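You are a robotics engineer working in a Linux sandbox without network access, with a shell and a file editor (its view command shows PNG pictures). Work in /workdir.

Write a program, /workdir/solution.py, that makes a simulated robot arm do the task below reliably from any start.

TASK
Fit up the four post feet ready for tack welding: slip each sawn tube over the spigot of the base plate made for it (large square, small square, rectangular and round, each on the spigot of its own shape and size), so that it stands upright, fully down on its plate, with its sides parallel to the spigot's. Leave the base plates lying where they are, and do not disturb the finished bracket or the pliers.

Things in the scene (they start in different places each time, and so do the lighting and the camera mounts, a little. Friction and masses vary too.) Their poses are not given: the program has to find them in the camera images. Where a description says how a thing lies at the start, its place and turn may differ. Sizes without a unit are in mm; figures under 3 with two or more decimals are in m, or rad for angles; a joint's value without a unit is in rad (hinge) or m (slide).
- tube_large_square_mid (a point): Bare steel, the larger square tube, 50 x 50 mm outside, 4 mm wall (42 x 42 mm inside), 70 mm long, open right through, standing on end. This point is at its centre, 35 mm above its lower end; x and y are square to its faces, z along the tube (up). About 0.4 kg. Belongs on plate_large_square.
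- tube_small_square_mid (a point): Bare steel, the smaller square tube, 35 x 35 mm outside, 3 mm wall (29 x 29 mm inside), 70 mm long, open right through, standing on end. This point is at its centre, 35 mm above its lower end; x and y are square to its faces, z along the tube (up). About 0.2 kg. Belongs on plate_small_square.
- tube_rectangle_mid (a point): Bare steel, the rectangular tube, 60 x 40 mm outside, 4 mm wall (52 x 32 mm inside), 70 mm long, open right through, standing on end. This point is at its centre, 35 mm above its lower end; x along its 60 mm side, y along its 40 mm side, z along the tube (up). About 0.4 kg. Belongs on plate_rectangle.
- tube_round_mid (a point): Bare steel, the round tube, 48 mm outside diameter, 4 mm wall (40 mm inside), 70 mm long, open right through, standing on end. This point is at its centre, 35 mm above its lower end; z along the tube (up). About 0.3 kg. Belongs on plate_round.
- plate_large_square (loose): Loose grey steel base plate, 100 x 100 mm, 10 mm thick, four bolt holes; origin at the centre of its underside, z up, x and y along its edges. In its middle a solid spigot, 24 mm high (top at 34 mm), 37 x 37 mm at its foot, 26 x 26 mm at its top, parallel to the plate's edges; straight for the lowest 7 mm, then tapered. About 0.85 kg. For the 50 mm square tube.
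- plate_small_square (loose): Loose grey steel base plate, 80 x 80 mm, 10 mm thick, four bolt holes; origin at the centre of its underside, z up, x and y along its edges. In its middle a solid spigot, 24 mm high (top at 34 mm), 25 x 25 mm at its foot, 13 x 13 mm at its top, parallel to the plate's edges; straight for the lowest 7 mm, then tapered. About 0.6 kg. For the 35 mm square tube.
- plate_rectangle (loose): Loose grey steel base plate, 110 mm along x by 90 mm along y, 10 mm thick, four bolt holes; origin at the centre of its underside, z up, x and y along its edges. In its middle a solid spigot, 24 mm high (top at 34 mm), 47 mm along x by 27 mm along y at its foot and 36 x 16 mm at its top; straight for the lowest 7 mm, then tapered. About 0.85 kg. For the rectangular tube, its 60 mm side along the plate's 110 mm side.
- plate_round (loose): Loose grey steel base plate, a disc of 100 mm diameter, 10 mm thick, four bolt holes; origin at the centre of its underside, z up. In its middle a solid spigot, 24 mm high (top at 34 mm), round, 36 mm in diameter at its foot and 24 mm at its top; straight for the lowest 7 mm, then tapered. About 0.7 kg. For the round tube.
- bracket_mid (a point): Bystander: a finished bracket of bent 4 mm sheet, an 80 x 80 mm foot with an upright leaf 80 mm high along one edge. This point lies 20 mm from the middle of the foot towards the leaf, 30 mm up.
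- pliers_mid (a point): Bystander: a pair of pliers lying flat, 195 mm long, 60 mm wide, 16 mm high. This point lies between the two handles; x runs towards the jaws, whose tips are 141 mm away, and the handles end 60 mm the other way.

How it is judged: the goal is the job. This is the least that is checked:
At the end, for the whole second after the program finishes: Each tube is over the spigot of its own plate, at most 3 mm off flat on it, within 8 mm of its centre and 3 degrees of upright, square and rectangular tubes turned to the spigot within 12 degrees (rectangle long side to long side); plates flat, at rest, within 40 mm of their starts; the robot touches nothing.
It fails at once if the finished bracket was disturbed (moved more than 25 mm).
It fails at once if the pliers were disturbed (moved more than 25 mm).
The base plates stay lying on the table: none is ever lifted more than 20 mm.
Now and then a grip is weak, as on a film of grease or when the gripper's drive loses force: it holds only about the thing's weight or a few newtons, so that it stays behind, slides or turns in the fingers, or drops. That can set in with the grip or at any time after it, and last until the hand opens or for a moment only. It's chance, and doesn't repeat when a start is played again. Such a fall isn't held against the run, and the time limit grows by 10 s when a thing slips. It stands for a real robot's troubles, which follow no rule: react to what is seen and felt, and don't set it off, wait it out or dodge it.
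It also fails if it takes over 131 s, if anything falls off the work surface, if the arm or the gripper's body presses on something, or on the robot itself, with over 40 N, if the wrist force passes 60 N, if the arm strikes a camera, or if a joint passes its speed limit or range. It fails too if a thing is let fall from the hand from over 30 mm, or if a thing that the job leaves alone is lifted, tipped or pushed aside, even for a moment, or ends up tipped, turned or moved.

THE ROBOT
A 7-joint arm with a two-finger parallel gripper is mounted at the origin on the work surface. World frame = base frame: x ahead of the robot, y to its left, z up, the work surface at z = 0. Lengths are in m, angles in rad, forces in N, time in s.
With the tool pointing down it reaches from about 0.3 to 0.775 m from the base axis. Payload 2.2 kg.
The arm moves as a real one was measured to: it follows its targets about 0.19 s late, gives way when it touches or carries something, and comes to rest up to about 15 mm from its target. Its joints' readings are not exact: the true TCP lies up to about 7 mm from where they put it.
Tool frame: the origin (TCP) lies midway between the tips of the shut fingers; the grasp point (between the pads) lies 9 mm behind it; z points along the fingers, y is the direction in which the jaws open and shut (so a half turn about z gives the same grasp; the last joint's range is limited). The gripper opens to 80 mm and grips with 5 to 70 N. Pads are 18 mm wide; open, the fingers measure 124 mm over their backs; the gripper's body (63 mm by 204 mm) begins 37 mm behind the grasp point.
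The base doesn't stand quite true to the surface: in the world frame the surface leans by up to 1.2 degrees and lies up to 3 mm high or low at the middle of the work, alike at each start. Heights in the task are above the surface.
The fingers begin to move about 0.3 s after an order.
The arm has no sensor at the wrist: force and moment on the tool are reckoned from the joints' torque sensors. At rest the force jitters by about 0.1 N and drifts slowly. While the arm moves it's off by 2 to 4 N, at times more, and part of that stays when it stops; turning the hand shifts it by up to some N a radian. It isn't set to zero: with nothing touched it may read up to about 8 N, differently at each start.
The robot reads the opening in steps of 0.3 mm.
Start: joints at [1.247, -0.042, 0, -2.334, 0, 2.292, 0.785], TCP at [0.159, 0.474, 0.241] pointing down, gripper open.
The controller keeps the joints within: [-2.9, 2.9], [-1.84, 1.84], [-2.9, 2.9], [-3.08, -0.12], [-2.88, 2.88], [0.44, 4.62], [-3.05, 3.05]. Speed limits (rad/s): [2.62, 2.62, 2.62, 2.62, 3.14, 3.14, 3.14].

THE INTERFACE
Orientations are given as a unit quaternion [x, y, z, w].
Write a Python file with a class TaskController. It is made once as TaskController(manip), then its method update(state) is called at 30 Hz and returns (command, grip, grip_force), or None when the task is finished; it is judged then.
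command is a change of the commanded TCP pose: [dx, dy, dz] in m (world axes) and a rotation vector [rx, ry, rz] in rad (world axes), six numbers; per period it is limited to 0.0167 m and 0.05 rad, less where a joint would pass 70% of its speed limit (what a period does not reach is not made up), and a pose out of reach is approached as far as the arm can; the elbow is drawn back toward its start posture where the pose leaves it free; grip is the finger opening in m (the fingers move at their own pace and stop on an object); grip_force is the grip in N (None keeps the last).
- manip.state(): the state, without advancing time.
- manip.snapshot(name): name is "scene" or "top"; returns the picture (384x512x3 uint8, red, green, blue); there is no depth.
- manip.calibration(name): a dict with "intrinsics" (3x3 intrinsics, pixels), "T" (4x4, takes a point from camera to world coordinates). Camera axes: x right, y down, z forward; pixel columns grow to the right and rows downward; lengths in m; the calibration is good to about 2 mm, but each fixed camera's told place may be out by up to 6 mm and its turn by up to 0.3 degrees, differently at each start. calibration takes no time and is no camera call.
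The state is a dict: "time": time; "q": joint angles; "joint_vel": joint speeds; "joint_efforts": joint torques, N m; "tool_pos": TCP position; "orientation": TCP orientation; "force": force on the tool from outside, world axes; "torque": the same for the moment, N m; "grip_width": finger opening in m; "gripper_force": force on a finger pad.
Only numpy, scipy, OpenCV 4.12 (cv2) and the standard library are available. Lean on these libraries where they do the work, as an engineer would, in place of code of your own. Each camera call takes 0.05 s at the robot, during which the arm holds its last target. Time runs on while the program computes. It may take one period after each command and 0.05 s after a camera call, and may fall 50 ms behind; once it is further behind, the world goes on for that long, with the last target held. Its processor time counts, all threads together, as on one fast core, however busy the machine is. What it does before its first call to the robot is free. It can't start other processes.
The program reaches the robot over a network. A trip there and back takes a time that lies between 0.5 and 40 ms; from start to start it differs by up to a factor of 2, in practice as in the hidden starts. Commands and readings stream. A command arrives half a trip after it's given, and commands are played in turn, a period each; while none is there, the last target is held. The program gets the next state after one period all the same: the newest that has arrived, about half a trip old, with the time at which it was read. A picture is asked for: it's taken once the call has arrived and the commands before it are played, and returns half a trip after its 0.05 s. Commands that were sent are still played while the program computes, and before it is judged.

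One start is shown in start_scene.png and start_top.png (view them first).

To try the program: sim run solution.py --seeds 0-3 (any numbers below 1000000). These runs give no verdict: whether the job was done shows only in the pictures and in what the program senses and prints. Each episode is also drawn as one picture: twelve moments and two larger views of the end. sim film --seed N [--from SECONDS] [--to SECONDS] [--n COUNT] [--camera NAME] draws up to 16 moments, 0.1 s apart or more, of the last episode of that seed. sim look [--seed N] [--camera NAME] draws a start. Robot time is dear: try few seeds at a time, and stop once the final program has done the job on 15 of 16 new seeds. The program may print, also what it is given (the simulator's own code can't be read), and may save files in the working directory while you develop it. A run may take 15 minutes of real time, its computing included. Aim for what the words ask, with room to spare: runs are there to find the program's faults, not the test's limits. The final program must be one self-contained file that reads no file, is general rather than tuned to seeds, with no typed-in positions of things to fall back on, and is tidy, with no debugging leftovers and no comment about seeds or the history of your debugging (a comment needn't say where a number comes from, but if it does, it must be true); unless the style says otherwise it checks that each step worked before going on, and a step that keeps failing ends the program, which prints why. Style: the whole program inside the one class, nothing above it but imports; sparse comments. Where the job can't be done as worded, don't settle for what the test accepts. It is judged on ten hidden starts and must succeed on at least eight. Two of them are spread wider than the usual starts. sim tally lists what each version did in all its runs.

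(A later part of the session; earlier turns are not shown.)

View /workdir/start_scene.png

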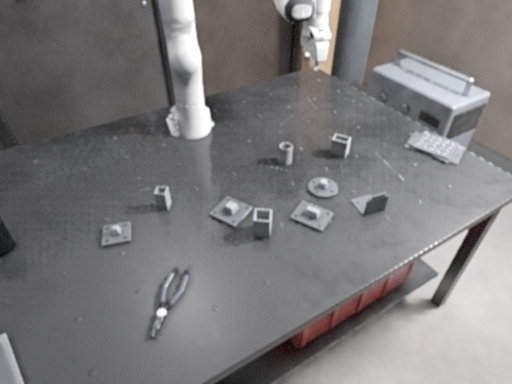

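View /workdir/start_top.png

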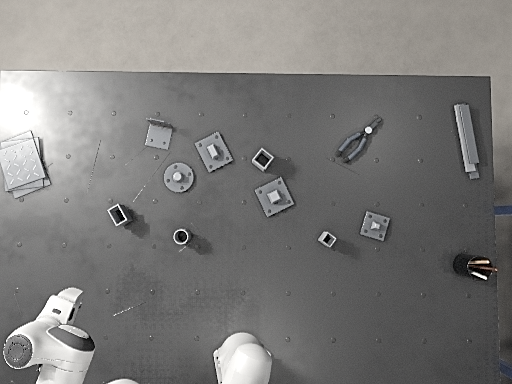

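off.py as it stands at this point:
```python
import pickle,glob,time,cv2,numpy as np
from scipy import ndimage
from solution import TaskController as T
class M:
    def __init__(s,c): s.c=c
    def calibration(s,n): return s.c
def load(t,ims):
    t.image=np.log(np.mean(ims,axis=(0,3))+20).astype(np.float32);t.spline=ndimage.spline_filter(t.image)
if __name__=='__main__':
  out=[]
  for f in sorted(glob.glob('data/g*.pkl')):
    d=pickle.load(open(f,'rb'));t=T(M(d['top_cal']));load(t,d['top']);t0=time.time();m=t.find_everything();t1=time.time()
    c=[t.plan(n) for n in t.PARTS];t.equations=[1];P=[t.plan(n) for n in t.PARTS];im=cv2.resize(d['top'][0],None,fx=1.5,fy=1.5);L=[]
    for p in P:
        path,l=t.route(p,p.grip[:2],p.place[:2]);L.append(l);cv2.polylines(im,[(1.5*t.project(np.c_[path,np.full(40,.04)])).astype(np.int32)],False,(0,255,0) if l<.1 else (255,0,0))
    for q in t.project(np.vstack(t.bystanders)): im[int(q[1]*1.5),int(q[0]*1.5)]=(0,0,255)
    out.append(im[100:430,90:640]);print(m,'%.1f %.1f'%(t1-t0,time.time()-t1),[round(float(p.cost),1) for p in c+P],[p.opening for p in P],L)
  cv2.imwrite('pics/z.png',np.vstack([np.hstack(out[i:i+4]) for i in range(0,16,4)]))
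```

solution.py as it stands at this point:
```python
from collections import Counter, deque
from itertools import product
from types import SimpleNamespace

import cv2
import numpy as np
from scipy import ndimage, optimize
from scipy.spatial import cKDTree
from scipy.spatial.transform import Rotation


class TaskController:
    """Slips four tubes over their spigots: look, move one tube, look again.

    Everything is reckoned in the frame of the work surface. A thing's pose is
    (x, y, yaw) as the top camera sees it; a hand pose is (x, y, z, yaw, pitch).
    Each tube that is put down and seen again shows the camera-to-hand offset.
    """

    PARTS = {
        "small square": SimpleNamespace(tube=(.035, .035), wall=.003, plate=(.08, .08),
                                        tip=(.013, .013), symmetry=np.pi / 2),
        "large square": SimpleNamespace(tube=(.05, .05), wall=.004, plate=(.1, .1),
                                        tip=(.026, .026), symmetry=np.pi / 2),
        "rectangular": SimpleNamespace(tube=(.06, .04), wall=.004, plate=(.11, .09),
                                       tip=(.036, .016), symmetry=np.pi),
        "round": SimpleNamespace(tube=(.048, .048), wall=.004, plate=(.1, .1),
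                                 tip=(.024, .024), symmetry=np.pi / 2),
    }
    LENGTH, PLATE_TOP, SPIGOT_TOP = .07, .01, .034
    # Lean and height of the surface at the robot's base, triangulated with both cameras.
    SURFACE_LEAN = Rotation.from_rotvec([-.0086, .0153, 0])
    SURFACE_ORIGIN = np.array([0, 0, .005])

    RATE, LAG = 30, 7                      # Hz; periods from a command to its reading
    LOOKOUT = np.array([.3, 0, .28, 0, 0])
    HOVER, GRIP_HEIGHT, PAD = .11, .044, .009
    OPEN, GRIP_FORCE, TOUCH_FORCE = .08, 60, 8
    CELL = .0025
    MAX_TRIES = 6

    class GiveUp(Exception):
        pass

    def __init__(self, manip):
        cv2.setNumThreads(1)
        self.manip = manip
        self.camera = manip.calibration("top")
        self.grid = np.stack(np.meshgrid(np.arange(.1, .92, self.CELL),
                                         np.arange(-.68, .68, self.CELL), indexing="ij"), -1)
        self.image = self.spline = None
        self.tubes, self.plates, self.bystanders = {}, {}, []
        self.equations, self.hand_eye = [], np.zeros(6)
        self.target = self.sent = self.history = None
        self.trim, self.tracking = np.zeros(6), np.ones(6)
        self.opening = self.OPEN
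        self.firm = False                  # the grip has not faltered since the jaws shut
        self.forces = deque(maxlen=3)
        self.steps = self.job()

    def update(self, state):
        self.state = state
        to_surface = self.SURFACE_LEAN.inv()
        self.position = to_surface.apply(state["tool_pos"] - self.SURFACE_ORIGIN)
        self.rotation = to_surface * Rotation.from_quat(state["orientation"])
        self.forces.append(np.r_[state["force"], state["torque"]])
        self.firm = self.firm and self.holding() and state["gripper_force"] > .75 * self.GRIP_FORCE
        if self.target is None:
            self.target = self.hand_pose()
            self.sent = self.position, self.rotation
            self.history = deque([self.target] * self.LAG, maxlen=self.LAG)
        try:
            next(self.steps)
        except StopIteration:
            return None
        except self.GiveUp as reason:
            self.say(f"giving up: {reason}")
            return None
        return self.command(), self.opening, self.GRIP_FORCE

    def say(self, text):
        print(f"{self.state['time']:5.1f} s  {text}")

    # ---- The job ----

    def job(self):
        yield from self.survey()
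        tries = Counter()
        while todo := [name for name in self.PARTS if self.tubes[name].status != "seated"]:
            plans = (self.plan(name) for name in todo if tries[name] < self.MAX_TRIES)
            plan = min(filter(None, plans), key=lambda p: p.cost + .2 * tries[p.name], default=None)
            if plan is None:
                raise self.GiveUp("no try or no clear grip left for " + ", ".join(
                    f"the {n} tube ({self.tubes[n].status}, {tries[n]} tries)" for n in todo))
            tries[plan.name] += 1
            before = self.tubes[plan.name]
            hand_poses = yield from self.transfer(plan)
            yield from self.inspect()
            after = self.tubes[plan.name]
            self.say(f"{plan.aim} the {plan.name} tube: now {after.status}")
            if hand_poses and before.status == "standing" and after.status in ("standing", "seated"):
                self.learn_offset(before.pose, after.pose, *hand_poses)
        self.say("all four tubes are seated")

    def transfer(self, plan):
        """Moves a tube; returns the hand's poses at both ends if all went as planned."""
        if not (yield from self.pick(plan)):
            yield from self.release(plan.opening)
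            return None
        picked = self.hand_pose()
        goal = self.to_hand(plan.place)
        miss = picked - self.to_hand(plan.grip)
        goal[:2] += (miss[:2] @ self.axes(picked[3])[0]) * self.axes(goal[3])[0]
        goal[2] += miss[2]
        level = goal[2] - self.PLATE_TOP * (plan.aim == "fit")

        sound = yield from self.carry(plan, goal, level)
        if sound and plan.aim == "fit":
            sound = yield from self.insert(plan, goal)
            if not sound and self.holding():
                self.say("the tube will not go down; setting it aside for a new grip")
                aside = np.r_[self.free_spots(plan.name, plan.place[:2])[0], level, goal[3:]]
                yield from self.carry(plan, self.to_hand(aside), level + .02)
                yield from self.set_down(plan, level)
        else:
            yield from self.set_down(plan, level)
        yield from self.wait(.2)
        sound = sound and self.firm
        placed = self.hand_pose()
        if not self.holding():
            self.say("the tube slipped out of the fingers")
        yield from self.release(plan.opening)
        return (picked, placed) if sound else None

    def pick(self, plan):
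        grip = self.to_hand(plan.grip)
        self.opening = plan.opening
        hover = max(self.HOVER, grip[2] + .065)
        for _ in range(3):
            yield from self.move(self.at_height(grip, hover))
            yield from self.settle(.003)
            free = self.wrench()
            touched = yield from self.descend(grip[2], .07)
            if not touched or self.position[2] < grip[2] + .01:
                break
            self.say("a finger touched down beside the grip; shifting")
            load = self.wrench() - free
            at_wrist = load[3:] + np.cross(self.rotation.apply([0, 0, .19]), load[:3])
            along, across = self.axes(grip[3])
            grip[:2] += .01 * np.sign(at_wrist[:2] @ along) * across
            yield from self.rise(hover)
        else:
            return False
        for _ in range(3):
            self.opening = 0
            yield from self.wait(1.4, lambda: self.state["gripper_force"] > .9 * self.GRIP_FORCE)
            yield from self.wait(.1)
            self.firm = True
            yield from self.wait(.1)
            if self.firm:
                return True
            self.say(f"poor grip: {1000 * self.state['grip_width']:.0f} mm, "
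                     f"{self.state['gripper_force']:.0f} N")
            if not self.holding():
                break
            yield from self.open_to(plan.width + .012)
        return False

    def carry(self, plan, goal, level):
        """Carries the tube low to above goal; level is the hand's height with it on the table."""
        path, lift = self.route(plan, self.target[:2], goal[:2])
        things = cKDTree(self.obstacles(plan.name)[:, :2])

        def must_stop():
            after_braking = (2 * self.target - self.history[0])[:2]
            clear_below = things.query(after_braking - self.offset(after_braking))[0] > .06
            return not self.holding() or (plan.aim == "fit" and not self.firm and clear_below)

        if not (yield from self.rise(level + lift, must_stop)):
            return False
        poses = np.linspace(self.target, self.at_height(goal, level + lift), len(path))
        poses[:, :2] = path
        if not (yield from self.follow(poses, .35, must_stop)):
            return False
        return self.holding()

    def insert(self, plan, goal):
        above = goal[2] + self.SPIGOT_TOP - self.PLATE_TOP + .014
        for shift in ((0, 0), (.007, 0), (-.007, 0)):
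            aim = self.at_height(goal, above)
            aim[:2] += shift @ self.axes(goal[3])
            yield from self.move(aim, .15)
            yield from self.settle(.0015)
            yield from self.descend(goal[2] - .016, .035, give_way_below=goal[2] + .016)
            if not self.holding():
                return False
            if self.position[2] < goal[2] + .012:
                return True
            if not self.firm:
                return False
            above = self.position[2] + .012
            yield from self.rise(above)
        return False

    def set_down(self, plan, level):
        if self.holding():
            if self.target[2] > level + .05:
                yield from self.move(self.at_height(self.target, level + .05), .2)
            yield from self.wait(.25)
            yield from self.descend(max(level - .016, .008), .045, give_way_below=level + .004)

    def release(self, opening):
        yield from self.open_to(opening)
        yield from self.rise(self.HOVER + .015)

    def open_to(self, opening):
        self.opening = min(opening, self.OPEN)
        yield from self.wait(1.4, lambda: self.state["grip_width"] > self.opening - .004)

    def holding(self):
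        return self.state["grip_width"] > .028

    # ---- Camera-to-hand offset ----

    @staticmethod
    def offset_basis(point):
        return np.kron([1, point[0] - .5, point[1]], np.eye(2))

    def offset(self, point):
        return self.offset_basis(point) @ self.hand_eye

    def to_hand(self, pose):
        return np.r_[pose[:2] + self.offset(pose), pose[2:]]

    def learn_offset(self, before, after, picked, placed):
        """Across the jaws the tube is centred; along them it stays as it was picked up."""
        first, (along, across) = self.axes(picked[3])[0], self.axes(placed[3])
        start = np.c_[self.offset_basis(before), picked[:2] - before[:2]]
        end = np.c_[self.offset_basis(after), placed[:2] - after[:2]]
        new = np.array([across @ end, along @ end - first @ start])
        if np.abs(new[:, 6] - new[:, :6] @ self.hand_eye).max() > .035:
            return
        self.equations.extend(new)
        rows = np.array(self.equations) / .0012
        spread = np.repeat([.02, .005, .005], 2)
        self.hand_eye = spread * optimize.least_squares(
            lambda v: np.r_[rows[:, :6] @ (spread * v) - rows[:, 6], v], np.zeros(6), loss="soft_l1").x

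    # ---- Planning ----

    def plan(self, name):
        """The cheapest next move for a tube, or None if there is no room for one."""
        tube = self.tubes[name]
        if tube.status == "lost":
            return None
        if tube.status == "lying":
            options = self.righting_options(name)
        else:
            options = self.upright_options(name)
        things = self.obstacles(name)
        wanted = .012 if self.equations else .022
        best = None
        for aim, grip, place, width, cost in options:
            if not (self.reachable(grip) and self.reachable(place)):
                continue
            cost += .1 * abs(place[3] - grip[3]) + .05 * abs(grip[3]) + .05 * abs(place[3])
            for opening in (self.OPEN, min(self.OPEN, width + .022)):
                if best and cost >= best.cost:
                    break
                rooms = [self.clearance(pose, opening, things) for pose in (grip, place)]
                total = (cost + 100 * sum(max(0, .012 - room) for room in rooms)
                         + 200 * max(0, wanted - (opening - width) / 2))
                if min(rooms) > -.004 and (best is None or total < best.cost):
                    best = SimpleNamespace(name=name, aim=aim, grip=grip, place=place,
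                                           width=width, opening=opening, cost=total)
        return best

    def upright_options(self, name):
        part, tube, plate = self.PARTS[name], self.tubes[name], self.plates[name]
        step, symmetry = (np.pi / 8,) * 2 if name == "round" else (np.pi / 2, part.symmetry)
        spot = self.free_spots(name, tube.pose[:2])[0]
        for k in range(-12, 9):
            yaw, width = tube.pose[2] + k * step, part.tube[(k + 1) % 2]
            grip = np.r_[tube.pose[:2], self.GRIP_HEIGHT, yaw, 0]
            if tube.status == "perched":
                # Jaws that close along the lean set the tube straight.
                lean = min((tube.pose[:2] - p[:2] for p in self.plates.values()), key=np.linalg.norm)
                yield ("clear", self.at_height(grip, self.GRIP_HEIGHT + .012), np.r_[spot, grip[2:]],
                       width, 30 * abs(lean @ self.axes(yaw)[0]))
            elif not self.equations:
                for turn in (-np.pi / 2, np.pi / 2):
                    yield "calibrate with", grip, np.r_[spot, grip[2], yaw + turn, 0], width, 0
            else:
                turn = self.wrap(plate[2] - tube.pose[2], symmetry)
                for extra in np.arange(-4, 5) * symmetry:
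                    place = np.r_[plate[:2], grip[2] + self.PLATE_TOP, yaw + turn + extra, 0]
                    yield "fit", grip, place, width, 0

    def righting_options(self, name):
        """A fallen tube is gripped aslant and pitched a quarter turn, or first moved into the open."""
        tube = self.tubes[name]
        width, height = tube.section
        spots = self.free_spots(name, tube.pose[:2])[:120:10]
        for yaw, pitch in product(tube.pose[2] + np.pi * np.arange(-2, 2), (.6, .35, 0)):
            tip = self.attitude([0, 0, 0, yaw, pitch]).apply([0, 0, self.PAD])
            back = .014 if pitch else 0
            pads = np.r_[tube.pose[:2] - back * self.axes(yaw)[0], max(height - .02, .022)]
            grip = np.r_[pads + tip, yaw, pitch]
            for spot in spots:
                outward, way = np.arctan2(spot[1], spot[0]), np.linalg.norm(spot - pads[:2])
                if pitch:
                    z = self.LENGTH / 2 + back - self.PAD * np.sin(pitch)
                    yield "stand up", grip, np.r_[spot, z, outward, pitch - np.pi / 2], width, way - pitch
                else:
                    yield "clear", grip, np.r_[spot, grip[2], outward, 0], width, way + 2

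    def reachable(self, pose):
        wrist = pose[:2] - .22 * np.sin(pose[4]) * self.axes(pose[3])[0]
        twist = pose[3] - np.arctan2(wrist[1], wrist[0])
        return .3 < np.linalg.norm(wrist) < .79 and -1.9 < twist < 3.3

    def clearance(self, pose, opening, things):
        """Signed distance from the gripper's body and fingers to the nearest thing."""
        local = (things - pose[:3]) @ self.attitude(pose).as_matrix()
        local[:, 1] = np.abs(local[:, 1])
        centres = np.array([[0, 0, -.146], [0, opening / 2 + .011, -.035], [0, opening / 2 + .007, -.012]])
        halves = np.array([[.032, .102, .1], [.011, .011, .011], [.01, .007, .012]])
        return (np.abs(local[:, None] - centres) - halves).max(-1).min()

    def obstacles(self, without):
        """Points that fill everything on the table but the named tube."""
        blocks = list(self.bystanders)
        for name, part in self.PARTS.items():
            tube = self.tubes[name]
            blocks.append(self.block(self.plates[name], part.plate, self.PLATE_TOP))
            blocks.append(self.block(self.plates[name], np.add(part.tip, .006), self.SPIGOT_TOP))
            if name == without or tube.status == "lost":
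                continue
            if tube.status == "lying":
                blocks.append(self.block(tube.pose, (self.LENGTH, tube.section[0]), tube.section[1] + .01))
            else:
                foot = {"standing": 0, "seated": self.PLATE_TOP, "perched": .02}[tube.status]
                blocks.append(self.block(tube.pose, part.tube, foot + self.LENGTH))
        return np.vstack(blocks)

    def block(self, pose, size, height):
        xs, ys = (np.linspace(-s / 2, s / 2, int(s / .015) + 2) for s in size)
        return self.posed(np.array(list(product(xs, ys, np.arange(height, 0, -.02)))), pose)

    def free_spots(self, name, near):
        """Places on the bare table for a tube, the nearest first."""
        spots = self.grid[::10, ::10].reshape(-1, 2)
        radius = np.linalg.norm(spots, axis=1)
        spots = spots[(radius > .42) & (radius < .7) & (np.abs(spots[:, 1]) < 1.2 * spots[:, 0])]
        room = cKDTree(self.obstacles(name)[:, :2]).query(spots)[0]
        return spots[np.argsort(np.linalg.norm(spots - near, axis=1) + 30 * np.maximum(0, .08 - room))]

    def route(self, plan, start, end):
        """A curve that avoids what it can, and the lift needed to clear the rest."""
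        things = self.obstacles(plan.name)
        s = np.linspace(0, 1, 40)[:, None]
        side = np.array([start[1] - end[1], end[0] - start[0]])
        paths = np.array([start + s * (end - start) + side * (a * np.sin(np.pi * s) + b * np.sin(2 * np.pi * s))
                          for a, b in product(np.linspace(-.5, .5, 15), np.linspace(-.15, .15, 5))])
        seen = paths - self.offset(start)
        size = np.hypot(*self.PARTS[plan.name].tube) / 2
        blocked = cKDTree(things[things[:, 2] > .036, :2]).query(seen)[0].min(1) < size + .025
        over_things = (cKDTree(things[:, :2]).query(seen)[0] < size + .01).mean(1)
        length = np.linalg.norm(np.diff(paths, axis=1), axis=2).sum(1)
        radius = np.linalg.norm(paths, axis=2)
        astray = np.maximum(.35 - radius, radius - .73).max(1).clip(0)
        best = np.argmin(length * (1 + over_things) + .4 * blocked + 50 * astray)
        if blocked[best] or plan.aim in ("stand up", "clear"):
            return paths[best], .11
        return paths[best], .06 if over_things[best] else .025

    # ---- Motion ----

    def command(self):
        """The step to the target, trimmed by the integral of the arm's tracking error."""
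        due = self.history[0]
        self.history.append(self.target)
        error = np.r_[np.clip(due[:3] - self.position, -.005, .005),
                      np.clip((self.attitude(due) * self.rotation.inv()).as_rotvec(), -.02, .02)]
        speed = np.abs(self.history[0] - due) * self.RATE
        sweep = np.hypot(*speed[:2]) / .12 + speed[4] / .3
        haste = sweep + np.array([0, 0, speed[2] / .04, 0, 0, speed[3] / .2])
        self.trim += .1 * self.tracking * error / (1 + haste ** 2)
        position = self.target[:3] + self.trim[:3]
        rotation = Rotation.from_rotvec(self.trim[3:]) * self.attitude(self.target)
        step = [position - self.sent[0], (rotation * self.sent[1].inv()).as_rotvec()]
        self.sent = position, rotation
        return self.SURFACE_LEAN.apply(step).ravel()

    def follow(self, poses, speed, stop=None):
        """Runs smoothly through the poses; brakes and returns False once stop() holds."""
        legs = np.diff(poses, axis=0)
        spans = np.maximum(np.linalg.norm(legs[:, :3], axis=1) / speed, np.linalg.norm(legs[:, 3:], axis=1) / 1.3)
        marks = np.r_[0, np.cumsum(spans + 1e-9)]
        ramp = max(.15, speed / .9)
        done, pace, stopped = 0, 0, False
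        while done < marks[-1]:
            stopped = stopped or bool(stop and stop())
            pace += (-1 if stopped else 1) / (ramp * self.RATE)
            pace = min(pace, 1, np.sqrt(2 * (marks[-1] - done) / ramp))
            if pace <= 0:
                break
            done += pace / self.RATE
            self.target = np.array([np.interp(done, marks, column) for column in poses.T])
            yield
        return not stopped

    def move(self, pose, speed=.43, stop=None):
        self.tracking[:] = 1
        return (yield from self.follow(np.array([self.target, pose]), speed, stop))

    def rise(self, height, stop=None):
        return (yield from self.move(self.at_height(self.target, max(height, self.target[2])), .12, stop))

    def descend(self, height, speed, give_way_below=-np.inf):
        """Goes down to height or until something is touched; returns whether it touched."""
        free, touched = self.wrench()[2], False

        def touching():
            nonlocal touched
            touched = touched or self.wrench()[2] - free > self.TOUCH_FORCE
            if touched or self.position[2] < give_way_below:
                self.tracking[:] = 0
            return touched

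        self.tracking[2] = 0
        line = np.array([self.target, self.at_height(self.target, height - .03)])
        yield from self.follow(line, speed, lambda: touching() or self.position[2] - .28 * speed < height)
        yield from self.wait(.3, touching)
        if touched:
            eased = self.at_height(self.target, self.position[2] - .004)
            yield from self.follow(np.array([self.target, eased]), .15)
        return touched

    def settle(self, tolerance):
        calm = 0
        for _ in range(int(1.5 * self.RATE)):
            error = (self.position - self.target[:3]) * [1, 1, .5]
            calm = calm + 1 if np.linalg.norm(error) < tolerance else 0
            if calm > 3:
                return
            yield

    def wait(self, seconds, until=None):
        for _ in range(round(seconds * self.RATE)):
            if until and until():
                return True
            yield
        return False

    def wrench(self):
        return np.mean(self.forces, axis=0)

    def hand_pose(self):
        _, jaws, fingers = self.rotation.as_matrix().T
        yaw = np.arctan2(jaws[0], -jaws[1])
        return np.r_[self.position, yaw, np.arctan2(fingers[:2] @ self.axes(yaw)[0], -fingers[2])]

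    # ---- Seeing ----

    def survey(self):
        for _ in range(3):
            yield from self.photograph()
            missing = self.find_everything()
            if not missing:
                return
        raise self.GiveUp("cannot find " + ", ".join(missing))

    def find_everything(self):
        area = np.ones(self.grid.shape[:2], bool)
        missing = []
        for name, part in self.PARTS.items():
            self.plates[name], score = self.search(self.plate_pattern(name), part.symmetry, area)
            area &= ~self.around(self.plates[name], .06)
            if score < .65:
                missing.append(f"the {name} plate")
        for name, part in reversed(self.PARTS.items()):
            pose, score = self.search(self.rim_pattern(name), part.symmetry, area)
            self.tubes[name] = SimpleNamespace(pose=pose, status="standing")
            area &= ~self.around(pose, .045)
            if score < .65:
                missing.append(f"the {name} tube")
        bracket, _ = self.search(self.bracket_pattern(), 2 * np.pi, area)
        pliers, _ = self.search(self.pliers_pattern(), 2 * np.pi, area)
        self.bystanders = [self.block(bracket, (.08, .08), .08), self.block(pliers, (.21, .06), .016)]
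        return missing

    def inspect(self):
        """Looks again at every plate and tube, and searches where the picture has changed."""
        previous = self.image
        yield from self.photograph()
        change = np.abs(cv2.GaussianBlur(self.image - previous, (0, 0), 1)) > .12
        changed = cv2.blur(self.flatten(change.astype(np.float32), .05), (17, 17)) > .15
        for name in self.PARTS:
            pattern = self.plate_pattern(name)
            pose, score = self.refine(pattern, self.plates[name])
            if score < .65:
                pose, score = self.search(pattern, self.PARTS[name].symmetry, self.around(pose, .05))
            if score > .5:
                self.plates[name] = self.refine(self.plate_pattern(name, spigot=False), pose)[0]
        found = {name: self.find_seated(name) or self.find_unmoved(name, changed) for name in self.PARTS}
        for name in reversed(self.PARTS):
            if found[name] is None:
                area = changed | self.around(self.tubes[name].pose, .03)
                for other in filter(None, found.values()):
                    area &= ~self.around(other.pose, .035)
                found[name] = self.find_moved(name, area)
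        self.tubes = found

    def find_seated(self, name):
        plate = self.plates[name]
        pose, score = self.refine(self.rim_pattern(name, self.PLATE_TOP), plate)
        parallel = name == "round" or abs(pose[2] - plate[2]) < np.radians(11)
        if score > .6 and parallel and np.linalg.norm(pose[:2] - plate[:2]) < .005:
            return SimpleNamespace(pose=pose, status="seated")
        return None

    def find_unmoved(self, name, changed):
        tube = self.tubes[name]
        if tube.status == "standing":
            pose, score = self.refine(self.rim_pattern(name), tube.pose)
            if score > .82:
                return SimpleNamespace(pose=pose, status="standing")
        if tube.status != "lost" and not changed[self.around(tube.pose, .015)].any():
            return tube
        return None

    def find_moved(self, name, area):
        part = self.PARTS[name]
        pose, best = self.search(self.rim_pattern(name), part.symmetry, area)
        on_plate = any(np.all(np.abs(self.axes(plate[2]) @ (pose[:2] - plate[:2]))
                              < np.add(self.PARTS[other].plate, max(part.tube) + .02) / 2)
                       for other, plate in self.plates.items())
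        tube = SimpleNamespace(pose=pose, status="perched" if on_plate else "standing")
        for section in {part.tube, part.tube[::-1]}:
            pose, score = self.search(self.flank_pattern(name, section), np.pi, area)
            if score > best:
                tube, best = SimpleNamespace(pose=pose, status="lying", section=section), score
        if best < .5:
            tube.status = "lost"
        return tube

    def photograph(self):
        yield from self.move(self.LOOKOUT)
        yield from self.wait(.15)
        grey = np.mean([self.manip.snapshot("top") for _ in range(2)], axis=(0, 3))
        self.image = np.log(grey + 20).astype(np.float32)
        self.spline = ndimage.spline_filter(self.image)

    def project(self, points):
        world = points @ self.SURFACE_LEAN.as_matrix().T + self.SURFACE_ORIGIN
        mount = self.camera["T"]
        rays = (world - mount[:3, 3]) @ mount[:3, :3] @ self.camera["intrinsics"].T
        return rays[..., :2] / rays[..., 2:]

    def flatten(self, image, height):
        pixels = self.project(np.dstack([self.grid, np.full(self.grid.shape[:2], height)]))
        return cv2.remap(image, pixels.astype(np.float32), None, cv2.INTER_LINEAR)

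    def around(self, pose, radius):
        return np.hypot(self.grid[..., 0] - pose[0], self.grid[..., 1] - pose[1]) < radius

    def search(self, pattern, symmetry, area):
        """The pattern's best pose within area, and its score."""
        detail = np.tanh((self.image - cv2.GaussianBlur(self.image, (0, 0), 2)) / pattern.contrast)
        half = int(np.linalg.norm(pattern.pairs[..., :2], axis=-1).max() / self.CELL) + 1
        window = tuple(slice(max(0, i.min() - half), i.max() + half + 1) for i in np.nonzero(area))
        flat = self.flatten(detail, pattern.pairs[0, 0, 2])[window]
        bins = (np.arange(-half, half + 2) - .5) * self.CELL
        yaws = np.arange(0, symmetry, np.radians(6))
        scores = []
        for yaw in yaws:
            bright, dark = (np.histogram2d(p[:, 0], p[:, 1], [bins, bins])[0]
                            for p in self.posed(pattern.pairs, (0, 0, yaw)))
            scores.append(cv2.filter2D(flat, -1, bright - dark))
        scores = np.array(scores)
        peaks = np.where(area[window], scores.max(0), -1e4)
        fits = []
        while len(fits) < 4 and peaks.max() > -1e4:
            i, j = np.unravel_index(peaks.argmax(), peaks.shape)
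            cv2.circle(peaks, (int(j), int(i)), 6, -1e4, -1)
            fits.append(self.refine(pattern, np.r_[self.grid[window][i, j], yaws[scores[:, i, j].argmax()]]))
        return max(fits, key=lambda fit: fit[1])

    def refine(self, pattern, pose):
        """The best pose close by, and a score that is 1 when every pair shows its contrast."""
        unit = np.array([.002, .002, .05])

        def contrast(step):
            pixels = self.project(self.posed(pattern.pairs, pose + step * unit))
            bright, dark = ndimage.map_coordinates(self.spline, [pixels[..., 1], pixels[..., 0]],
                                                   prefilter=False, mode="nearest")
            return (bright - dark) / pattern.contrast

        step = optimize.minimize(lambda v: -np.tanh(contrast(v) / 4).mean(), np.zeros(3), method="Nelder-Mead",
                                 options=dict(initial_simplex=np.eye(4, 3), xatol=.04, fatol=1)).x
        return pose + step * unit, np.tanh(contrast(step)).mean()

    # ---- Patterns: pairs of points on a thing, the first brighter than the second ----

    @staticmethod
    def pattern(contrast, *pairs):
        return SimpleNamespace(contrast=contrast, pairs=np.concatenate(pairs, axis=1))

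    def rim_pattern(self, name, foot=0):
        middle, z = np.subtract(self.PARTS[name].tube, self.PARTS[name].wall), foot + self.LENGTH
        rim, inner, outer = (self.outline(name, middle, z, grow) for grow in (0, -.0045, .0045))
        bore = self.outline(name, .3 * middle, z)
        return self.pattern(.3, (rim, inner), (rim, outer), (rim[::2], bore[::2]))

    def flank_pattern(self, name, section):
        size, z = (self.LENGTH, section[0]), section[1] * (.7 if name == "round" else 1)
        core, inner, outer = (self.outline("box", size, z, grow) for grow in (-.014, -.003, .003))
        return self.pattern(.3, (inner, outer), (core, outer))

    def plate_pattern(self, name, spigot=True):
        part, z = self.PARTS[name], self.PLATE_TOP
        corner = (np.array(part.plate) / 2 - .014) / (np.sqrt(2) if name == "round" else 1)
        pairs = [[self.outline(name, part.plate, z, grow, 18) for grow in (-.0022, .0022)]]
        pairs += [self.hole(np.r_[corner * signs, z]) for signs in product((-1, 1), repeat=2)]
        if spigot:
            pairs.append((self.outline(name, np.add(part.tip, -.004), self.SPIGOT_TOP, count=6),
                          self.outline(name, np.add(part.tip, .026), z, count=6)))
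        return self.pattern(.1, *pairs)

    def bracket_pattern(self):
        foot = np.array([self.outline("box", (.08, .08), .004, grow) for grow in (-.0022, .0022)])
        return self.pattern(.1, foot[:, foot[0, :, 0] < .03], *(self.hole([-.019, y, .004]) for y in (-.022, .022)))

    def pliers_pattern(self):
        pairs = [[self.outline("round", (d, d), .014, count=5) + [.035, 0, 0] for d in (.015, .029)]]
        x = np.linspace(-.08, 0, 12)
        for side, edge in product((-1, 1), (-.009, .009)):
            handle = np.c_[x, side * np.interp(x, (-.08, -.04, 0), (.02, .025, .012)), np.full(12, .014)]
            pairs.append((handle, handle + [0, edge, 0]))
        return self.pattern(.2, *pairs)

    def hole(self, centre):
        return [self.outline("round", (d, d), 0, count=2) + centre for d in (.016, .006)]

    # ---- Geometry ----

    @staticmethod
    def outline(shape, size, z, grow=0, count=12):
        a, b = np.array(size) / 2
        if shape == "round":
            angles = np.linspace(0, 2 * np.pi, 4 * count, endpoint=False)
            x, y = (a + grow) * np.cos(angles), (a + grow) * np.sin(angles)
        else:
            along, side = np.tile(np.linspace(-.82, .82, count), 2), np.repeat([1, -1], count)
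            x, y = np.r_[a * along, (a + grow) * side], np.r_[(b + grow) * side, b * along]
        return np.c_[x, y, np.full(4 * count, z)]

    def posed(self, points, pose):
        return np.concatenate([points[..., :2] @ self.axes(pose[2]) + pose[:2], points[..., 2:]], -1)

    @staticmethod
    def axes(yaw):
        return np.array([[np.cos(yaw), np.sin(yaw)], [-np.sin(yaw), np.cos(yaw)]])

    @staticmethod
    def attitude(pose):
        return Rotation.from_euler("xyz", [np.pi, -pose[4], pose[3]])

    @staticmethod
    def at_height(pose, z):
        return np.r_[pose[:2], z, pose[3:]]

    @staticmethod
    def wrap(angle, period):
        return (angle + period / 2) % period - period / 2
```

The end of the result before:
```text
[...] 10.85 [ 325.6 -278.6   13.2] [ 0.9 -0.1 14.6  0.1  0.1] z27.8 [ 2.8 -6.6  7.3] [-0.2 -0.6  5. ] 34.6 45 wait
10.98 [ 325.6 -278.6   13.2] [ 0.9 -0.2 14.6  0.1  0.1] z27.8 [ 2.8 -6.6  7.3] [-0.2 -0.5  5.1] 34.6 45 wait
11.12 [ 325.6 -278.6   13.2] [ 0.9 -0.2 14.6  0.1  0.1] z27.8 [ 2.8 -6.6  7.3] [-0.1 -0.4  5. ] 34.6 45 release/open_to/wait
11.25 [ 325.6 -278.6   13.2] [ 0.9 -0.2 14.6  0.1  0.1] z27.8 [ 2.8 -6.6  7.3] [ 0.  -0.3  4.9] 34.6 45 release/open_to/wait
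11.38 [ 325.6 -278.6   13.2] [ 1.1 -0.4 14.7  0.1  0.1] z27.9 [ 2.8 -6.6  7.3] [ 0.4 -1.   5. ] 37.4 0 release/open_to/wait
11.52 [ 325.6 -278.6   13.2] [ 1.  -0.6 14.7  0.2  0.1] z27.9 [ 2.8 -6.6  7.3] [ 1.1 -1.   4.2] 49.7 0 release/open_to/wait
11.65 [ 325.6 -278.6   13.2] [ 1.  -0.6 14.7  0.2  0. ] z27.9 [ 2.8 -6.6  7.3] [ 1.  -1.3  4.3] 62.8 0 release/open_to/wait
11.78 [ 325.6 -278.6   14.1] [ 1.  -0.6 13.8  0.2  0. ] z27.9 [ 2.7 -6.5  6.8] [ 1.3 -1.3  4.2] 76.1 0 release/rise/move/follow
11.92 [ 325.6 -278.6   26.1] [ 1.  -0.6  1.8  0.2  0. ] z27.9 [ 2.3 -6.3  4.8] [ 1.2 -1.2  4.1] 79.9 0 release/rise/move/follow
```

```bash
cd /workdir; python3 - <<'E'
s=open('solution.py').read()
def R(a,b):
    global s
    assert s.count(a)==1,a
    s=s.replace(a,b)
def B(a,b,t):
    global s
    i=s.index(a);j=s.index(b,i);s=s[:i]+t+s[j:]
R("    RATE, LAG =","""    # The arm's links as (a, d, twist in quarter turns), in Craig's convention.
    LINKS = ((0, .333, 0), (0, 0, -1), (0, .316, 1), (.0825, 0, 1), (-.0825, .384, -1), (0, 0, 1), (.088, .219, 1))
    JOINT_SPEEDS = np.array([2.62] * 4 + [3.14] * 3)
    EASY_JOINTS = np.array([[-2, -1.5, -1, -2.95, -2.5, .7, -2.85], [2, 1.4, 1, -.7, 2.5, 4.2, 2.85]])

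    RATE, LAG =""")
R("self.trim, self.tracking = np.zeros(6), np.ones(6)","self.trim, self.tracking = np.zeros(6), np.ones(6)")
R("> .75 * self.GRIP_FORCE","> .88 * self.GRIP_FORCE")
B("        best = None\n","    def upright_options",'''        plans = []
        for aim, grip, place, width, cost in options:
            if not all(-1.9 < pose[3] - np.arctan2(pose[1], pose[0]) < 3.5 for pose in (grip, place)):
                continue
            cost += .1 * abs(place[3] - grip[3]) + .05 * abs(grip[3]) + .05 * abs(place[3])
            for opening in {self.OPEN, min(self.OPEN, width + .022)}:
                rooms = [room_at(tuple(pose), opening) for pose in (grip, place)]
                total = (cost + 100 * sum(max(0, .012 - room) for room in rooms)
                         + 200 * max(0, wanted - (opening - width) / 2))
                if min(rooms) > -.004:
                    plans.append(SimpleNamespace(name=name, aim=aim, grip=grip, place=place,
                                                 width=width, opening=opening, cost=total))
        bad_grips = Counter()
        for plan in sorted(plans, key=lambda p: p.cost):
            if bad_grips[tuple(plan.grip)] < 3 and (tube.status != "lying" or self.easy_for_arm(plan)):
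                return plan
            bad_grips[tuple(plan.grip)] += 1
        return None

''')
R("        wanted = .012","        room_at = cache(lambda pose, opening: self.clearance(pose, opening, things))\n        wanted = .012")
R("from itertools","from functools import cache\nfrom itertools")
B("        spots = self.free_spots(name, tube.pose[:2])[:120:10]","    def clearance",'''        for yaw, pitch in product(tube.pose[2] + np.pi * np.arange(-2, 2), (.6, -.6, .35, -.35, 0)):
            sense = np.sign(pitch)
            tip = self.attitude([0, 0, 0, yaw, pitch]).apply([0, 0, self.PAD])
            pads = np.r_[tube.pose[:2] - sense * off_centre * self.axes(yaw)[0], max(height - .02, .023)]
            grip = np.r_[pads + tip, yaw, pitch]
            for spot in spots:
                outward, way = np.arctan2(spot[1], spot[0]), np.linalg.norm(spot - pads[:2])
                if pitch:
                    z = self.LENGTH / 2 + off_centre - self.PAD * np.sin(abs(pitch))
                    place = np.r_[spot, z, outward + np.pi * (sense < 0), pitch - sense * np.pi / 2]
                    yield "stand up", grip, place, width, way - abs(pitch)
                else:
                    yield "clear", grip, np.r_[spot, grip[2], outward, 0], width, way + 2

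    def easy_for_arm(self, plan):
        """Whether a slanted move keeps away from the joints' limits and from singular postures."""
        over_grip, over_place = (self.at_height(pose, .14) for pose in (plan.grip, plan.place))
        stations = [self.target, over_grip, plan.grip, over_grip, over_place, plan.place]
        poses = self.subdivided(np.array(stations))
        joints = self.joints_along(poses)
        strain = np.abs(np.diff(joints, axis=0)).max(1) / self.leg_times(poses, .4)
        return (joints > self.EASY_JOINTS[0]).all() and (joints < self.EASY_JOINTS[1]).all() and strain.max() < 5

''')
R("        width, height = tube.section\n","        (width, height), off_centre = tube.section, .014\n        spots = self.free_spots(name, tube.pose[:2], (.37, .44))[:48:4]\n")
R("def free_spots(self, name, near):","def free_spots(self, name, near, reach=(.42, .7)):")
R("(radius > .42) & (radius < .7)","(radius > reach[0]) & (radius < reach[1])")
B("        error = np.r_[np.clip(due","        speed = np.abs",'''        error = np.r_[due[:3] - self.position, (self.rotation.inv() * self.attitude(due)).as_rotvec()]
        # Friction is trimmed gently; a gross error means lost commands and is made up fast.
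        gentle = np.repeat([.005, .02], 3)
        error += error.clip(-gentle, gentle) - error.clip(-4 * gentle, 4 * gentle)
''')
R("Rotation.from_rotvec(self.trim[3:]) * self.attitude(self.target)","self.attitude(self.target) * Rotation.from_rotvec(self.trim[3:])")
R("speed[4] / .3\n","(speed[4] + speed[3] * abs(due[4])) / .2\n")
B("        legs = np.diff(poses","        ramp = ",'''        poses = self.subdivided(poses)
        joint_times = (np.abs(np.diff(self.joints_along(poses), axis=0)) / (.55 * self.JOINT_SPEEDS)).max(1)
        marks = np.r_[0, np.cumsum(np.maximum(self.leg_times(poses, speed), joint_times))]
''')
R("    def move(self",'''    @staticmethod
    def leg_times(poses, speed):
        legs = np.diff(poses, axis=0)
        return np.maximum(np.linalg.norm(legs[:, :3], axis=1) / speed, np.linalg.norm(legs[:, 3:], axis=1) / 1.3) + 1e-9

    def subdivided(self, poses):
        marks = np.r_[0, np.cumsum(self.leg_times(poses, .4))]
        return make_interp_spline(marks, poses, k=1)(np.linspace(0, marks[-1], int(marks[-1] / .08) + 2))

    def joints_along(self, poses):
        joints, path = np.array(self.state["q"]), []
        for pose in poses:
            wanted = self.attitude(pose).as_matrix()
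            for _ in range(2):
                position, frame, jacobian = self.kinematics(joints)
                error = np.r_[pose[:3] - position, cv2.Rodrigues(wanted @ frame.T)[0].ravel()]
                joints = joints + np.linalg.lstsq(jacobian, error, rcond=1e-3)[0]
            path.append(joints)
        return np.array(path)

    def kinematics(self, joints):
        position, frame, origins, axes = np.zeros(3), np.eye(3), [], []
        turns = Rotation.from_euler("XZ", np.c_[np.array(self.LINKS)[:, 2] * np.pi / 2, joints]).as_matrix()
        for (a, d, _), turn in zip(self.LINKS, turns):
            position = position + a * frame[:, 0] + d * frame @ turn[:, 2]
            frame = frame @ turn
            origins.append(position)
            axes.append(frame[:, 2])
        return position, frame, np.c_[np.cross(axes, position - origins), axes].T

    def move(self''')
R("from scipy.spatial import c","from scipy.interpolate import make_interp_spline\nfrom scipy.spatial import c")
B("    def settle(","    def wait(",'''    def settle(self, tolerance):
        """Waits for the hand to reach its target, less exacting as time passes."""
        calm = 0
        for period in range(4 * self.RATE):
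            astray = np.linalg.norm((self.position - self.target[:3]) * [1, 1, .5])
            askew = (self.rotation.inv() * self.attitude(self.target)).magnitude()
            slack = .002 * max(0, period / self.RATE - 1.2)
            calm = calm + 1 if max(astray, .1 * askew) < tolerance + slack else 0
            if calm > 3:
                return True
            yield
        self.say("the hand does not reach its target")
        return False

''')
R("            yield from self.settle(.003)\n","            if not (yield from self.settle(.003)):\n                return False\n")
R("            yield from self.settle(.0015)\n","            if not (yield from self.settle(.0015)):\n                return False\n")
R("            yield from self.wait(.25)\n","            yield from self.settle(.007)\n")
R("self.position[2] - .004)","self.position[2] - .002)")
open('solution.py','w').write(s)
E
cat > cov.py <<'E'
from off import *
from types import SimpleNamespace as N
d=pickle.load(open('data/g51872.pkl','rb'));t=T(M(d['top_cal']));t.equations=[1];t.target=t.LOOKOUT.copy();t.state={'q':np.array([0,-.8,0,-2.85,0,2.05,.785])}
t.obstacles=lambda n:np.array([[2,2,0.]]);t0=time.time();k=0
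for r in(.33,.38,.45,.52,.6,.66,.7,.75):
    row=''
    for a in range(0,180,20):
        t.tubes={'round':N(pose=np.array([r*np.cos(.4),r*np.sin(.4),(.4+np.radians(a))%np.pi]),status='lying',section=(.048,.048))};p=t.plan('round');k+=1
        row+=' | %5.2f %4.0f'%(p.grip[4],np.degrees(p.grip[3]-.4)) if p else ' |    none   '
    print(r,row)
print((time.time()-t0)/k);t0=time.time();t.joints_along(np.tile(t.LOOKOUT,(25,1)));print(time.time()-t0)
E
OMP_NUM_THREADS=1 python3 cov.py
```

```text
0.33  |    none    |    none    |    none    |    none    |    none    |    none    |    none    |    none    |    none   
0.38  |  0.00    0 |  0.00   20 |  0.00   40 |  0.00   60 |  0.00   80 |  0.00  -80 |  0.00  -60 |  0.00  -40 |  0.00  -20
0.45  |  0.00    0 |  0.00   20 |  0.00   40 |  0.00   60 |  0.35 -100 |  0.35  -80 |  0.35  -60 |  0.00  -40 |  0.00  -20
0.52  |  0.35    0 |  0.35   20 |  0.35   40 |  0.35   60 |  0.35   80 |  0.35  -80 |  0.35  -60 |  0.35  -40 |  0.35  -20
0.6  |  0.60    0 |  0.35   20 |  0.60   40 |  0.35   60 |  0.60 -100 |  0.60  -80 |  0.60  -60 |  0.60  -40 |  0.35  -20
0.66  |  0.60    0 |  0.60   20 |  0.60   40 |  0.60   60 |  0.60   80 |  0.60  -80 |  0.60  -60 |  0.60  -40 |  0.60  -20
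0.7  |  0.60    0 |  0.60   20 |  0.60   40 |  0.60   60 |  0.60   80 |  0.60  -80 |  0.60  -60 |  0.60  -40 |  0.60  -20
0.75  |  0.60    0 |  0.60   20 |  0.60   40 |  0.60   60 |  0.60   80 |  0.60  -80 |  0.60  -60 |  0.60  -40 |  0.60  -20
0.4827134741677178
0.019667625427246094
```

```bash
cd /workdir; python3 - <<'E'
s=open('solution.py').read()
def R(a,b):
    global s
    assert s.count(a)==1,a
    s=s.replace(a,b)
R("        spots = self.free_spots(name, tube.pose[:2], (.37, .44))[:48:4]\n","        inner, outer = (self.free_spots(name, tube.pose[:2], reach)[:60:4] for reach in ((.38, .45), (.52, .68)))\n")
R("for spot in spots:","for spot in inner if pitch else outer:")
R("-2.95, -2.5","-3.01, -2.5")
open('solution.py','w').write(s)
E
cat >> cov.py <<'E'
np.set_printoptions(precision=2,suppress=True,linewidth=200)
for y,p in((np.pi,.6),(0,-.6),(2.4,.6),(.7,-.6),(1.6,.6)):
    g=np.array([.38,0,.02,y,p]);pl=np.array([.41,0,.044,np.pi*(p<0),p-np.sign(p)*np.pi/2]);og,op=t.at_height(g,.14),t.at_height(pl,.14)
    P=t.subdivided(np.array([t.target,og,g,og,op,pl]));J=t.joints_along(P);print(y,p,J.min(0),J.max(0),(np.abs(np.diff(J,axis=0)).max(1)/t.leg_times(P,.4)).max())
E
OMP_NUM_THREADS=1 python3 cov.py
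```

```text
0.33  |  0.00    0 |  0.00   20 |  0.00   40 |    none    |    none    |  0.00  -80 |  0.00  -60 |  0.00  -40 |  0.00  -20
0.38  |  0.00    0 |  0.00   20 |  0.00   40 |  0.00   60 |  0.00   80 |  0.00  -80 |  0.00  -60 |  0.00  -40 |  0.00  -20
0.45  |  0.60    0 |  0.00   20 |  0.00   40 |  0.00   60 |  0.35 -100 |  0.35  -80 |  0.35  -60 |  0.00  -40 |  0.00  -20
0.52  |  0.35    0 |  0.35   20 |  0.35   40 |  0.35   60 |  0.35   80 |  0.35  -80 |  0.35  -60 |  0.35  -40 |  0.35  -20
0.6  |  0.60    0 |  0.35   20 |  0.60   40 |  0.35   60 |  0.60 -100 |  0.60  -80 |  0.60  -60 |  0.60  -40 |  0.35  -20
0.66  |  0.60    0 |  0.60   20 |  0.60   40 |  0.60   60 |  0.60   80 |  0.60  -80 |  0.60  -60 |  0.60  -40 |  0.60  -20
0.7  |  0.60    0 |  0.60   20 |  0.60   40 |  0.60   60 |  0.60   80 |  0.60  -80 |  0.60  -60 |  0.60  -40 |  0.60  -20
0.75  |  0.60    0 |  0.60   20 |  0.60   40 |  0.60   60 |  0.60   80 |  0.60  -80 |  0.60  -60 |  0.60  -40 |  0.60  -20
0.425459345181783
0.021240949630737305
3.141592653589793 0.6 [ 0.17 -0.8  -2.2  -2.94 -0.69  1.4  -2.73] [ 2.14  0.85 -0.17 -1.86  0.37  2.61  0.12] 1.8669339964401654
0 -0.6 [ 0.17 -0.79 -0.55 -2.86 -0.24  1.44 -3.31] [ 0.44  0.74 -0.17 -1.87  0.48  2.66  0.12] 2.294415949083941
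2.4 0.6 [ 0.17 -0.79 -2.16 -2.96 -0.41  1.4  -2.32] [ 1.91  0.84 -0.17 -1.86  0.36  2.62  0.12] 1.9362976896215986
0.7 -0.6 [ 0.17 -0.79 -0.55 -2.86 -0.42  1.44 -3.31] [ 0.45  0.75 -0.17 -1.87  0.39  2.64  0.12] 2.410251684041531
1.6 0.6 [ 0.17 -0.79 -2.13 -3.   -0.28  1.41 -1.89] [ 1.71  0.82 -0.17 -1.87  0.33  2.77  0.12] 2.695189574748094
```

```bash
cd /workdir; python3 - <<'E'
s=open('solution.py').read()
def R(a,b):
    global s
    assert s.count(a)==1,a
    s=s.replace(a,b)
R("(.6, -.6, .35, -.35, 0)):\n            sense = np.sign(pitch)\n","(.6, .35, 0)):\n")
R("- sense * off_centre","- np.sign(pitch) * off_centre")
R("""                    place = np.r_[spot, z, outward + np.pi * (sense < 0), pitch - sense * np.pi / 2]
                    yield "stand up", grip, place, width, way - abs(pitch)""","""                    yield "stand up", grip, np.r_[spot, z, outward, pitch - np.pi / 2], width, way - pitch""")
R("np.sin(abs(pitch))","np.sin(pitch)")
R("(tube.status != \"lying\" or","(plan.aim != \"stand up\" or")
R("-1.9 < pose[3] - np.arctan2(pose[1], pose[0]) < 3.5","abs(pose[3] - np.arctan2(pose[1], pose[0])) < 1.9")
R("""        marks = np.r_[0, np.cumsum(np.maximum(self.leg_times(poses, speed), joint_times))]
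""","""        times = self.leg_times(poses, speed)
        marks = np.r_[0, np.cumsum(joint_times.clip(times, 6 * times))]
""")
open('solution.py','w').write(s)
E
sed -i 's/%600==0/%300==0/' wrap.txt; cat solution.py wrap.txt tip.txt > devtip.py; sim run devtip.py --seeds 6-9
```

```text
seed 6: ran (108.22 s, 2.67 s of it while the program computed)
  peaks (forces smoothed over 0.04 s; joint_speed as a share of its limit): {'wrist_N': 10.6, 'joint_speed': 0.58}
  printed:
    id 50498
        calibrate with small square [ 471.2 -432.1   44.   -31.5    0. ] [ 475. -430.   44.   58.    0.] 0.24
          12.4 descend v0.045 [-2.1  1.1  4.2] True [ 2.5 -2.8 16. ] 60N
     15.8 s  calibrate with the small square tube: now standing
          innov [-0.9 -1.3] he [ 0.6 -0.8 -0.   0.  -0.   0. ]
        fit round [410.1 281.8  44.  -13.5   0. ] [480.1 -29.2  54.    1.7   0. ] 0.04
          23.9 descend v0.070 [ -9.3   2.2 -13.6] True [ 1.5 -1.2 25.1] 60N
     26.8 s  TIP the large square tube: now lying
        fit rectangular [642.3 245.7  44.   27.6   0. ] [527.8 404.3  54.   20.3   0. ] 0.05
          37.1 descend v0.035 [-0.6  0.1  2.3] True [ 2.5  3.3 15.8] 60N
     40.5 s  fit the rectangular tube: now seated
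          innov [1.8 1.7] he [ 1.3  0.3 -1.6 -0.7  1.8  2.6]
        fit round [410.2 281.8  44.  -18.    0. ] [480.1 -29.2  54.  -20.6   0. ] 0.04
          51.0 descend v0.035 [0.8 0.1 1.8] True [ 2.9  1.1 16.3] 60N
     53.8 s  fit the round tube: now seated
          innov [2.6 0.8] he [ 3.   1.3 -0.6 -1.3  2.4  3.2]
        fit small square [ 477.5 -431.4   44.   -31.2    0. ] [ 599.  -129.2   54.    16.4    0. ] 0.13
          64.2 descend v0.035 [ 1.4 -1.  -0.7] True [ 2.4 -0.1 15. ] 60N
     67.4 s  fit the small square tube: now seated
          innov [-1.3  1.8] he [ 4.1  1.5  1.7 -2.3  4.5  3.8]
        clear large square [423.5 181.1  21.   29.5   0. ] [475.  220.   21.   24.7   0. ] 2.12
          76.4 descend v0.045 [-2.6  2.5 -4.4] True [ 1.8  0.5 10.8] 60N
     79.5 s  clear the large square tube: now lying
        stand up large square [466.8 214.6  21.5  25.1  19.9] [375.  170.   45.9  24.3 -69.6] -0.21
          89.8 descend v0.045 [-2.8 -1.9 -1.4] True [-0.1  0.5 24. ] 60N
     93.0 s  stand up the large square tube: now standing
        fit large square [382.2 176.7  44.   23.3   0. ] [ 434.5 -276.3   54.    43.     0. ] 0.09
          103.9 descend v0.035 [ 1.6 -0.8  1. ] True [ 0.4 -0.5 17.8] 60N
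    106.7 s  fit the large square tube: now seated
          innov [-0.5 -1.5] he [ 4.7  1.6  1.2 -2.   6.4  4.7]
    106.7 s  all four tubes are seated
    plates moved [0.1 0.3 0.1 1.2] off [0.5 2.4 2.2 1.1] yaw [-0.4  0.1 -0.1]
seed 7: ran (104.56 s, 2.32 s of it while the program computed)
  peaks (forces smoothed over 0.04 s; joint_speed as a share of its limit): {'wrist_N': 12.78, 'joint_speed': 0.56}
  printed:
    id 45682
        calibrate with small square [ 332.2 -272.6   44.   -22.7    0. ] [ 325.  -280.    44.    66.9    0. ] 0.24
          10.7 descend v0.045 [-1.   0.2  0.8] True [ 3.  -1.2 16.3] 60N
     13.9 s  calibrate with the small square tube: now standing
          innov [-1.7 -3.8] he [ 0.7 -2.6 -0.   0.  -0.   0. ]
        fit round [527.3 319.   44.    9.7   0. ] [687.  179.5  54.    1.    0. ] 0.02
          22.2 descend v0.070 [-2.6 10.6 -8.7] True [ 0.2 -2.5 24.9] 60N
     25.2 s  TIP the small square tube: now lying
        fit large square [ 408.6 -197.9   44.   -34.8    0. ] [444.4 147.2  54.  -12.9   0. ] 0.08
          34.5 descend v0.035 [-0.3  1.1  0.7] True [ 2.7  3.4 15.3] 60N
     37.2 s  fit the large square tube: now seated
          innov [5.3 2.1] he [3.2 0.6 0.6 1.3 4.  6.4]
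        fit round [527.2 319.   44.    9.1   0. ] [687.  179.5  54.    1.1   0. ] 0.02
          47.1 descend v0.035 [ 0.3  1.1 -1.3] True [ 1.1  0.7 17.1] 60N
     50.4 s  fit the round tube: now seated
          innov [-2.3  0. ] he [ 3.3 -0.4  0.4 -0.9  4.3  4.4]
        fit rectangular [ 608.5 -154.1   44.   -38.5    0. ] [331.  304.6  54.  108.3   0. ] 0.39
          60.8 descend v0.035 [-0.1  1.4 -0.8] True [ 1.4  1.9 13.8] 60N
     64.5 s  fit the rectangular tube: now seated
          innov [-0.7  2.7] he [ 2.9  0.1 -0.5 -2.7  4.7  7.4]
        clear small square [ 338.1 -284.5   14.   -32.     0. ] [ 400.  -355.    14.   -41.4    0. ] 2.17
          73.4 descend v0.045 [-3.5 -2.2 -3.8] True [-0.1  0.5  4.7] 60N
     77.0 s  clear the small square tube: now lying
        stand up small square [ 390.4 -349.    14.5  -40.3   19.9] [ 325.  -305.    45.9  -43.   -69.6] -0.20
          87.9 descend v0.045 [-3.8  1.5 -1.3] True [ 0.9  0.3 22.5] 60N
     91.4 s  stand up the small square tube: now standing
        fit small square [ 337.9 -310.5   44.   -45.     0. ] [ 502.  -276.1   54.   -36.7    0. ] 0.09
          100.0 descend v0.035 [ 0.3 -1.3  0.6] True [ 1.  -0.9 16.8] 60N
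    103.1 s  fit the small square tube: now seated
          innov [0.5 0.6] he [ 3.1  0.3 -0.  -3.2  4.2  7. ]
    103.1 s  all four tubes are seated
    plates moved [0.4 0.2 0.3 0.5] off [1.1 1.3 2.1 3.1] yaw [-0.2  0.2 -0.5]
seed 8: ran (95.37 s, 3.47 s of it while the program computed)
  peaks (forces smoothed over 0.04 s; joint_speed as a share of its limit): {'wrist_N': 10.73, 'joint_speed': 0.57}
  printed:
    id 99232
        calibrate with small square [ 674.2 -226.2   44.   -58.8    0. ] [ 650.  -205.    44.    30.7    0. ] 0.24
          13.1 descend v0.045 [-1.4  0.3 -0.2] True [-0.9 -1.  15.8] 60N
     16.5 s  calibrate with the small square tube: now standing
          innov [-1.6 -0.3] he [ 1.9 -0.7  0.  -0.  -0.   0. ]
        fit round [493.7  33.2  44.   10.3   0. ] [624.6 258.3  54.    3.5   0. ] 0.02
     28.0 s  TIP the round tube: now lying
        fit large square [448.5 423.7  44.  -39.2   0. ] [ 306.  -302.3   54.   -27.2    0. ] 0.08
          39.2 descend v0.035 [ 1.2 -0.7 -0.6] True [ 1.1 -1.  15.9] 60N
     42.0 s  fit the large square tube: now seated
          innov [-0.2  2.6] he [ 1.5 -0.3 -0.4  0.5 -2.5  2. ]
        stand up round [488.2  27.9  19.5   9.3  19.9] [425.   20.   45.9   2.7 -69.6] -0.27
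          52.3 descend v0.045 [-4.  -0.1 -2. ] True [ 0.6  0.4 24.4] 60N
     55.5 s  stand up the round tube: now standing
        fit rectangular [ 513.1 -124.6   44.    33.9    0. ] [ 609.2 -363.3   54.    52.9    0. ] 0.11
          65.5 descend v0.035 [ 1.6 -1.   0.1] True [-1.5  0.9 18.1] 60N
     68.9 s  fit the rectangular tube: now seated
          innov [ 0.6 -2. ] he [ 1.9  0.5 -1.5 -0.3  0.2  5.2]
        fit small square [ 648.9 -204.7   44.    31.     0. ] [378.2 258.9  54.   21.4   0. ] 0.06
          79.1 descend v0.035 [ 0.2  0.7 -1. ] True [ 1.6  1.2 13.6] 60N
     82.1 s  fit the small square tube: now seated
          innov [ 1.  -0.5] he [ 1.6  0.8  0.  -1.1 -0.1  5.7]
        fit round [437.8  22.2  44.   -8.7   0. ] [624.6 258.2  54.    3.5   0. ] 0.03
          90.7 descend v0.035 [-0.3 -0.2  2.1] True [ 1.8  0.  17.8] 60N
     93.9 s  fit the round tube: now seated
          innov [-0.7 -0.2] he [ 1.5  0.6 -0.2 -1.4 -0.3  5.2]
     93.9 s  all four tubes are seated
    plates moved [0.5 0.1 0.6 0.3] off [2.2 0.9 2.2 2.6] yaw [-0.9  0.  -0.7]
seed 9: ran (94.41 s, 2.05 s of it while the program computed)
  peaks (forces smoothed over 0.04 s; joint_speed as a share of its limit): {'wrist_N': 9.08, 'joint_speed': 0.68}
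  printed:
    id 84928
        calibrate with small square [493.3 273.7  44.  -24.4   0. ] [500.  270.   44.   65.2   0. ] 0.24
          11.3 descend v0.045 [-1.2 -1.4  4.8] True [ 2.3  0.3 16. ] 60N
     14.5 s  calibrate with the small square tube: now standing
          innov [ 3.3 -1.5] he [-4.9 -3.  -0.   0.  -0.1 -0. ]
        fit round [ 424.3 -294.7   44.    -5.8    0. ] [ 430.3 -493.8   54.   -10.9    0. ] 0.02
          23.2 descend v0.070 [-22.2  -6.2 -18.3] True [1.7 4.9 4.5] 60N
     26.9 s  TIP the small square tube: now lying
        fit rectangular [391.5 399.   44.   32.1   0. ] [641.6 176.8  54.   18.4   0. ] 0.07
          38.1 descend v0.035 [1.  0.3 1.2] True [-0.6 -0.4 17.2] 60N
     41.3 s  fit the rectangular tube: now seated
          innov [-0.4  0.1] he [-4.9 -3.2  0.4 -0.4 -0.4  0.2]
        fit large square [423.9 169.7  44.  -29.8   0. ] [ 460.3 -167.    54.    -5.6    0. ] 0.07
          50.3 descend v0.035 [-0.  -1.2  0.3] True [ 1.7 -0.2 17.1] 60N
     53.1 s  fit the large square tube: now seated
          innov [-2.3  1.1] he [-4.5 -4.3  0.2  0.4 -2.5  4.2]
        stand up small square [499.7 278.8  14.5 -27.2  19.9] [350.  220.   45.9  32.  -69.6] -0.04
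          64.3 descend v0.045 [-3.9 -1.1 -0.5] True [ 1.  -1.  20.6] 60N
     67.6 s  stand up the small square tube: now standing
        fit round [ 424.3 -294.7   44.    39.8    0. ] [ 430.3 -493.8   54.    33.8    0. ] 0.08
          77.3 descend v0.035 [ 1.4  0.  -0.6] True [-0.6  0.2 17.8] 60N
     80.6 s  fit the round tube: now seated
          innov [ 0.9 -1. ] he [-4.9 -4.2  0.8  0.1 -1.1  3.9]
        fit small square [357.9 225.4  44.  -57.5   0. ] [576.2 -29.8  54.  -28.5   0. ] 0.13
          89.8 descend v0.035 [-0.2  0.2  1.1] True [ 2.4  1.5 17.7] 60N
     92.9 s  fit the small square tube: now seated
          innov [0.3 0.7] he [-4.6 -4.1  1.5 -0.6 -1.2  4.2]
     92.9 s  all four tubes are seated
    plates moved [0.2 0.  0.3 0.7] off [2.1 2.3 0.6 1.2] yaw [ 0.   0.4 -0.4]
seed 6 drawn, picture: /workdir/pics/film_34_6.png
seed 7 drawn, picture: /workdir/pics/film_34_7.png
seed 8 drawn, picture: /workdir/pics/film_34_8.png
seed 9 drawn, picture: /workdir/pics/film_34_9.png
4 run
```

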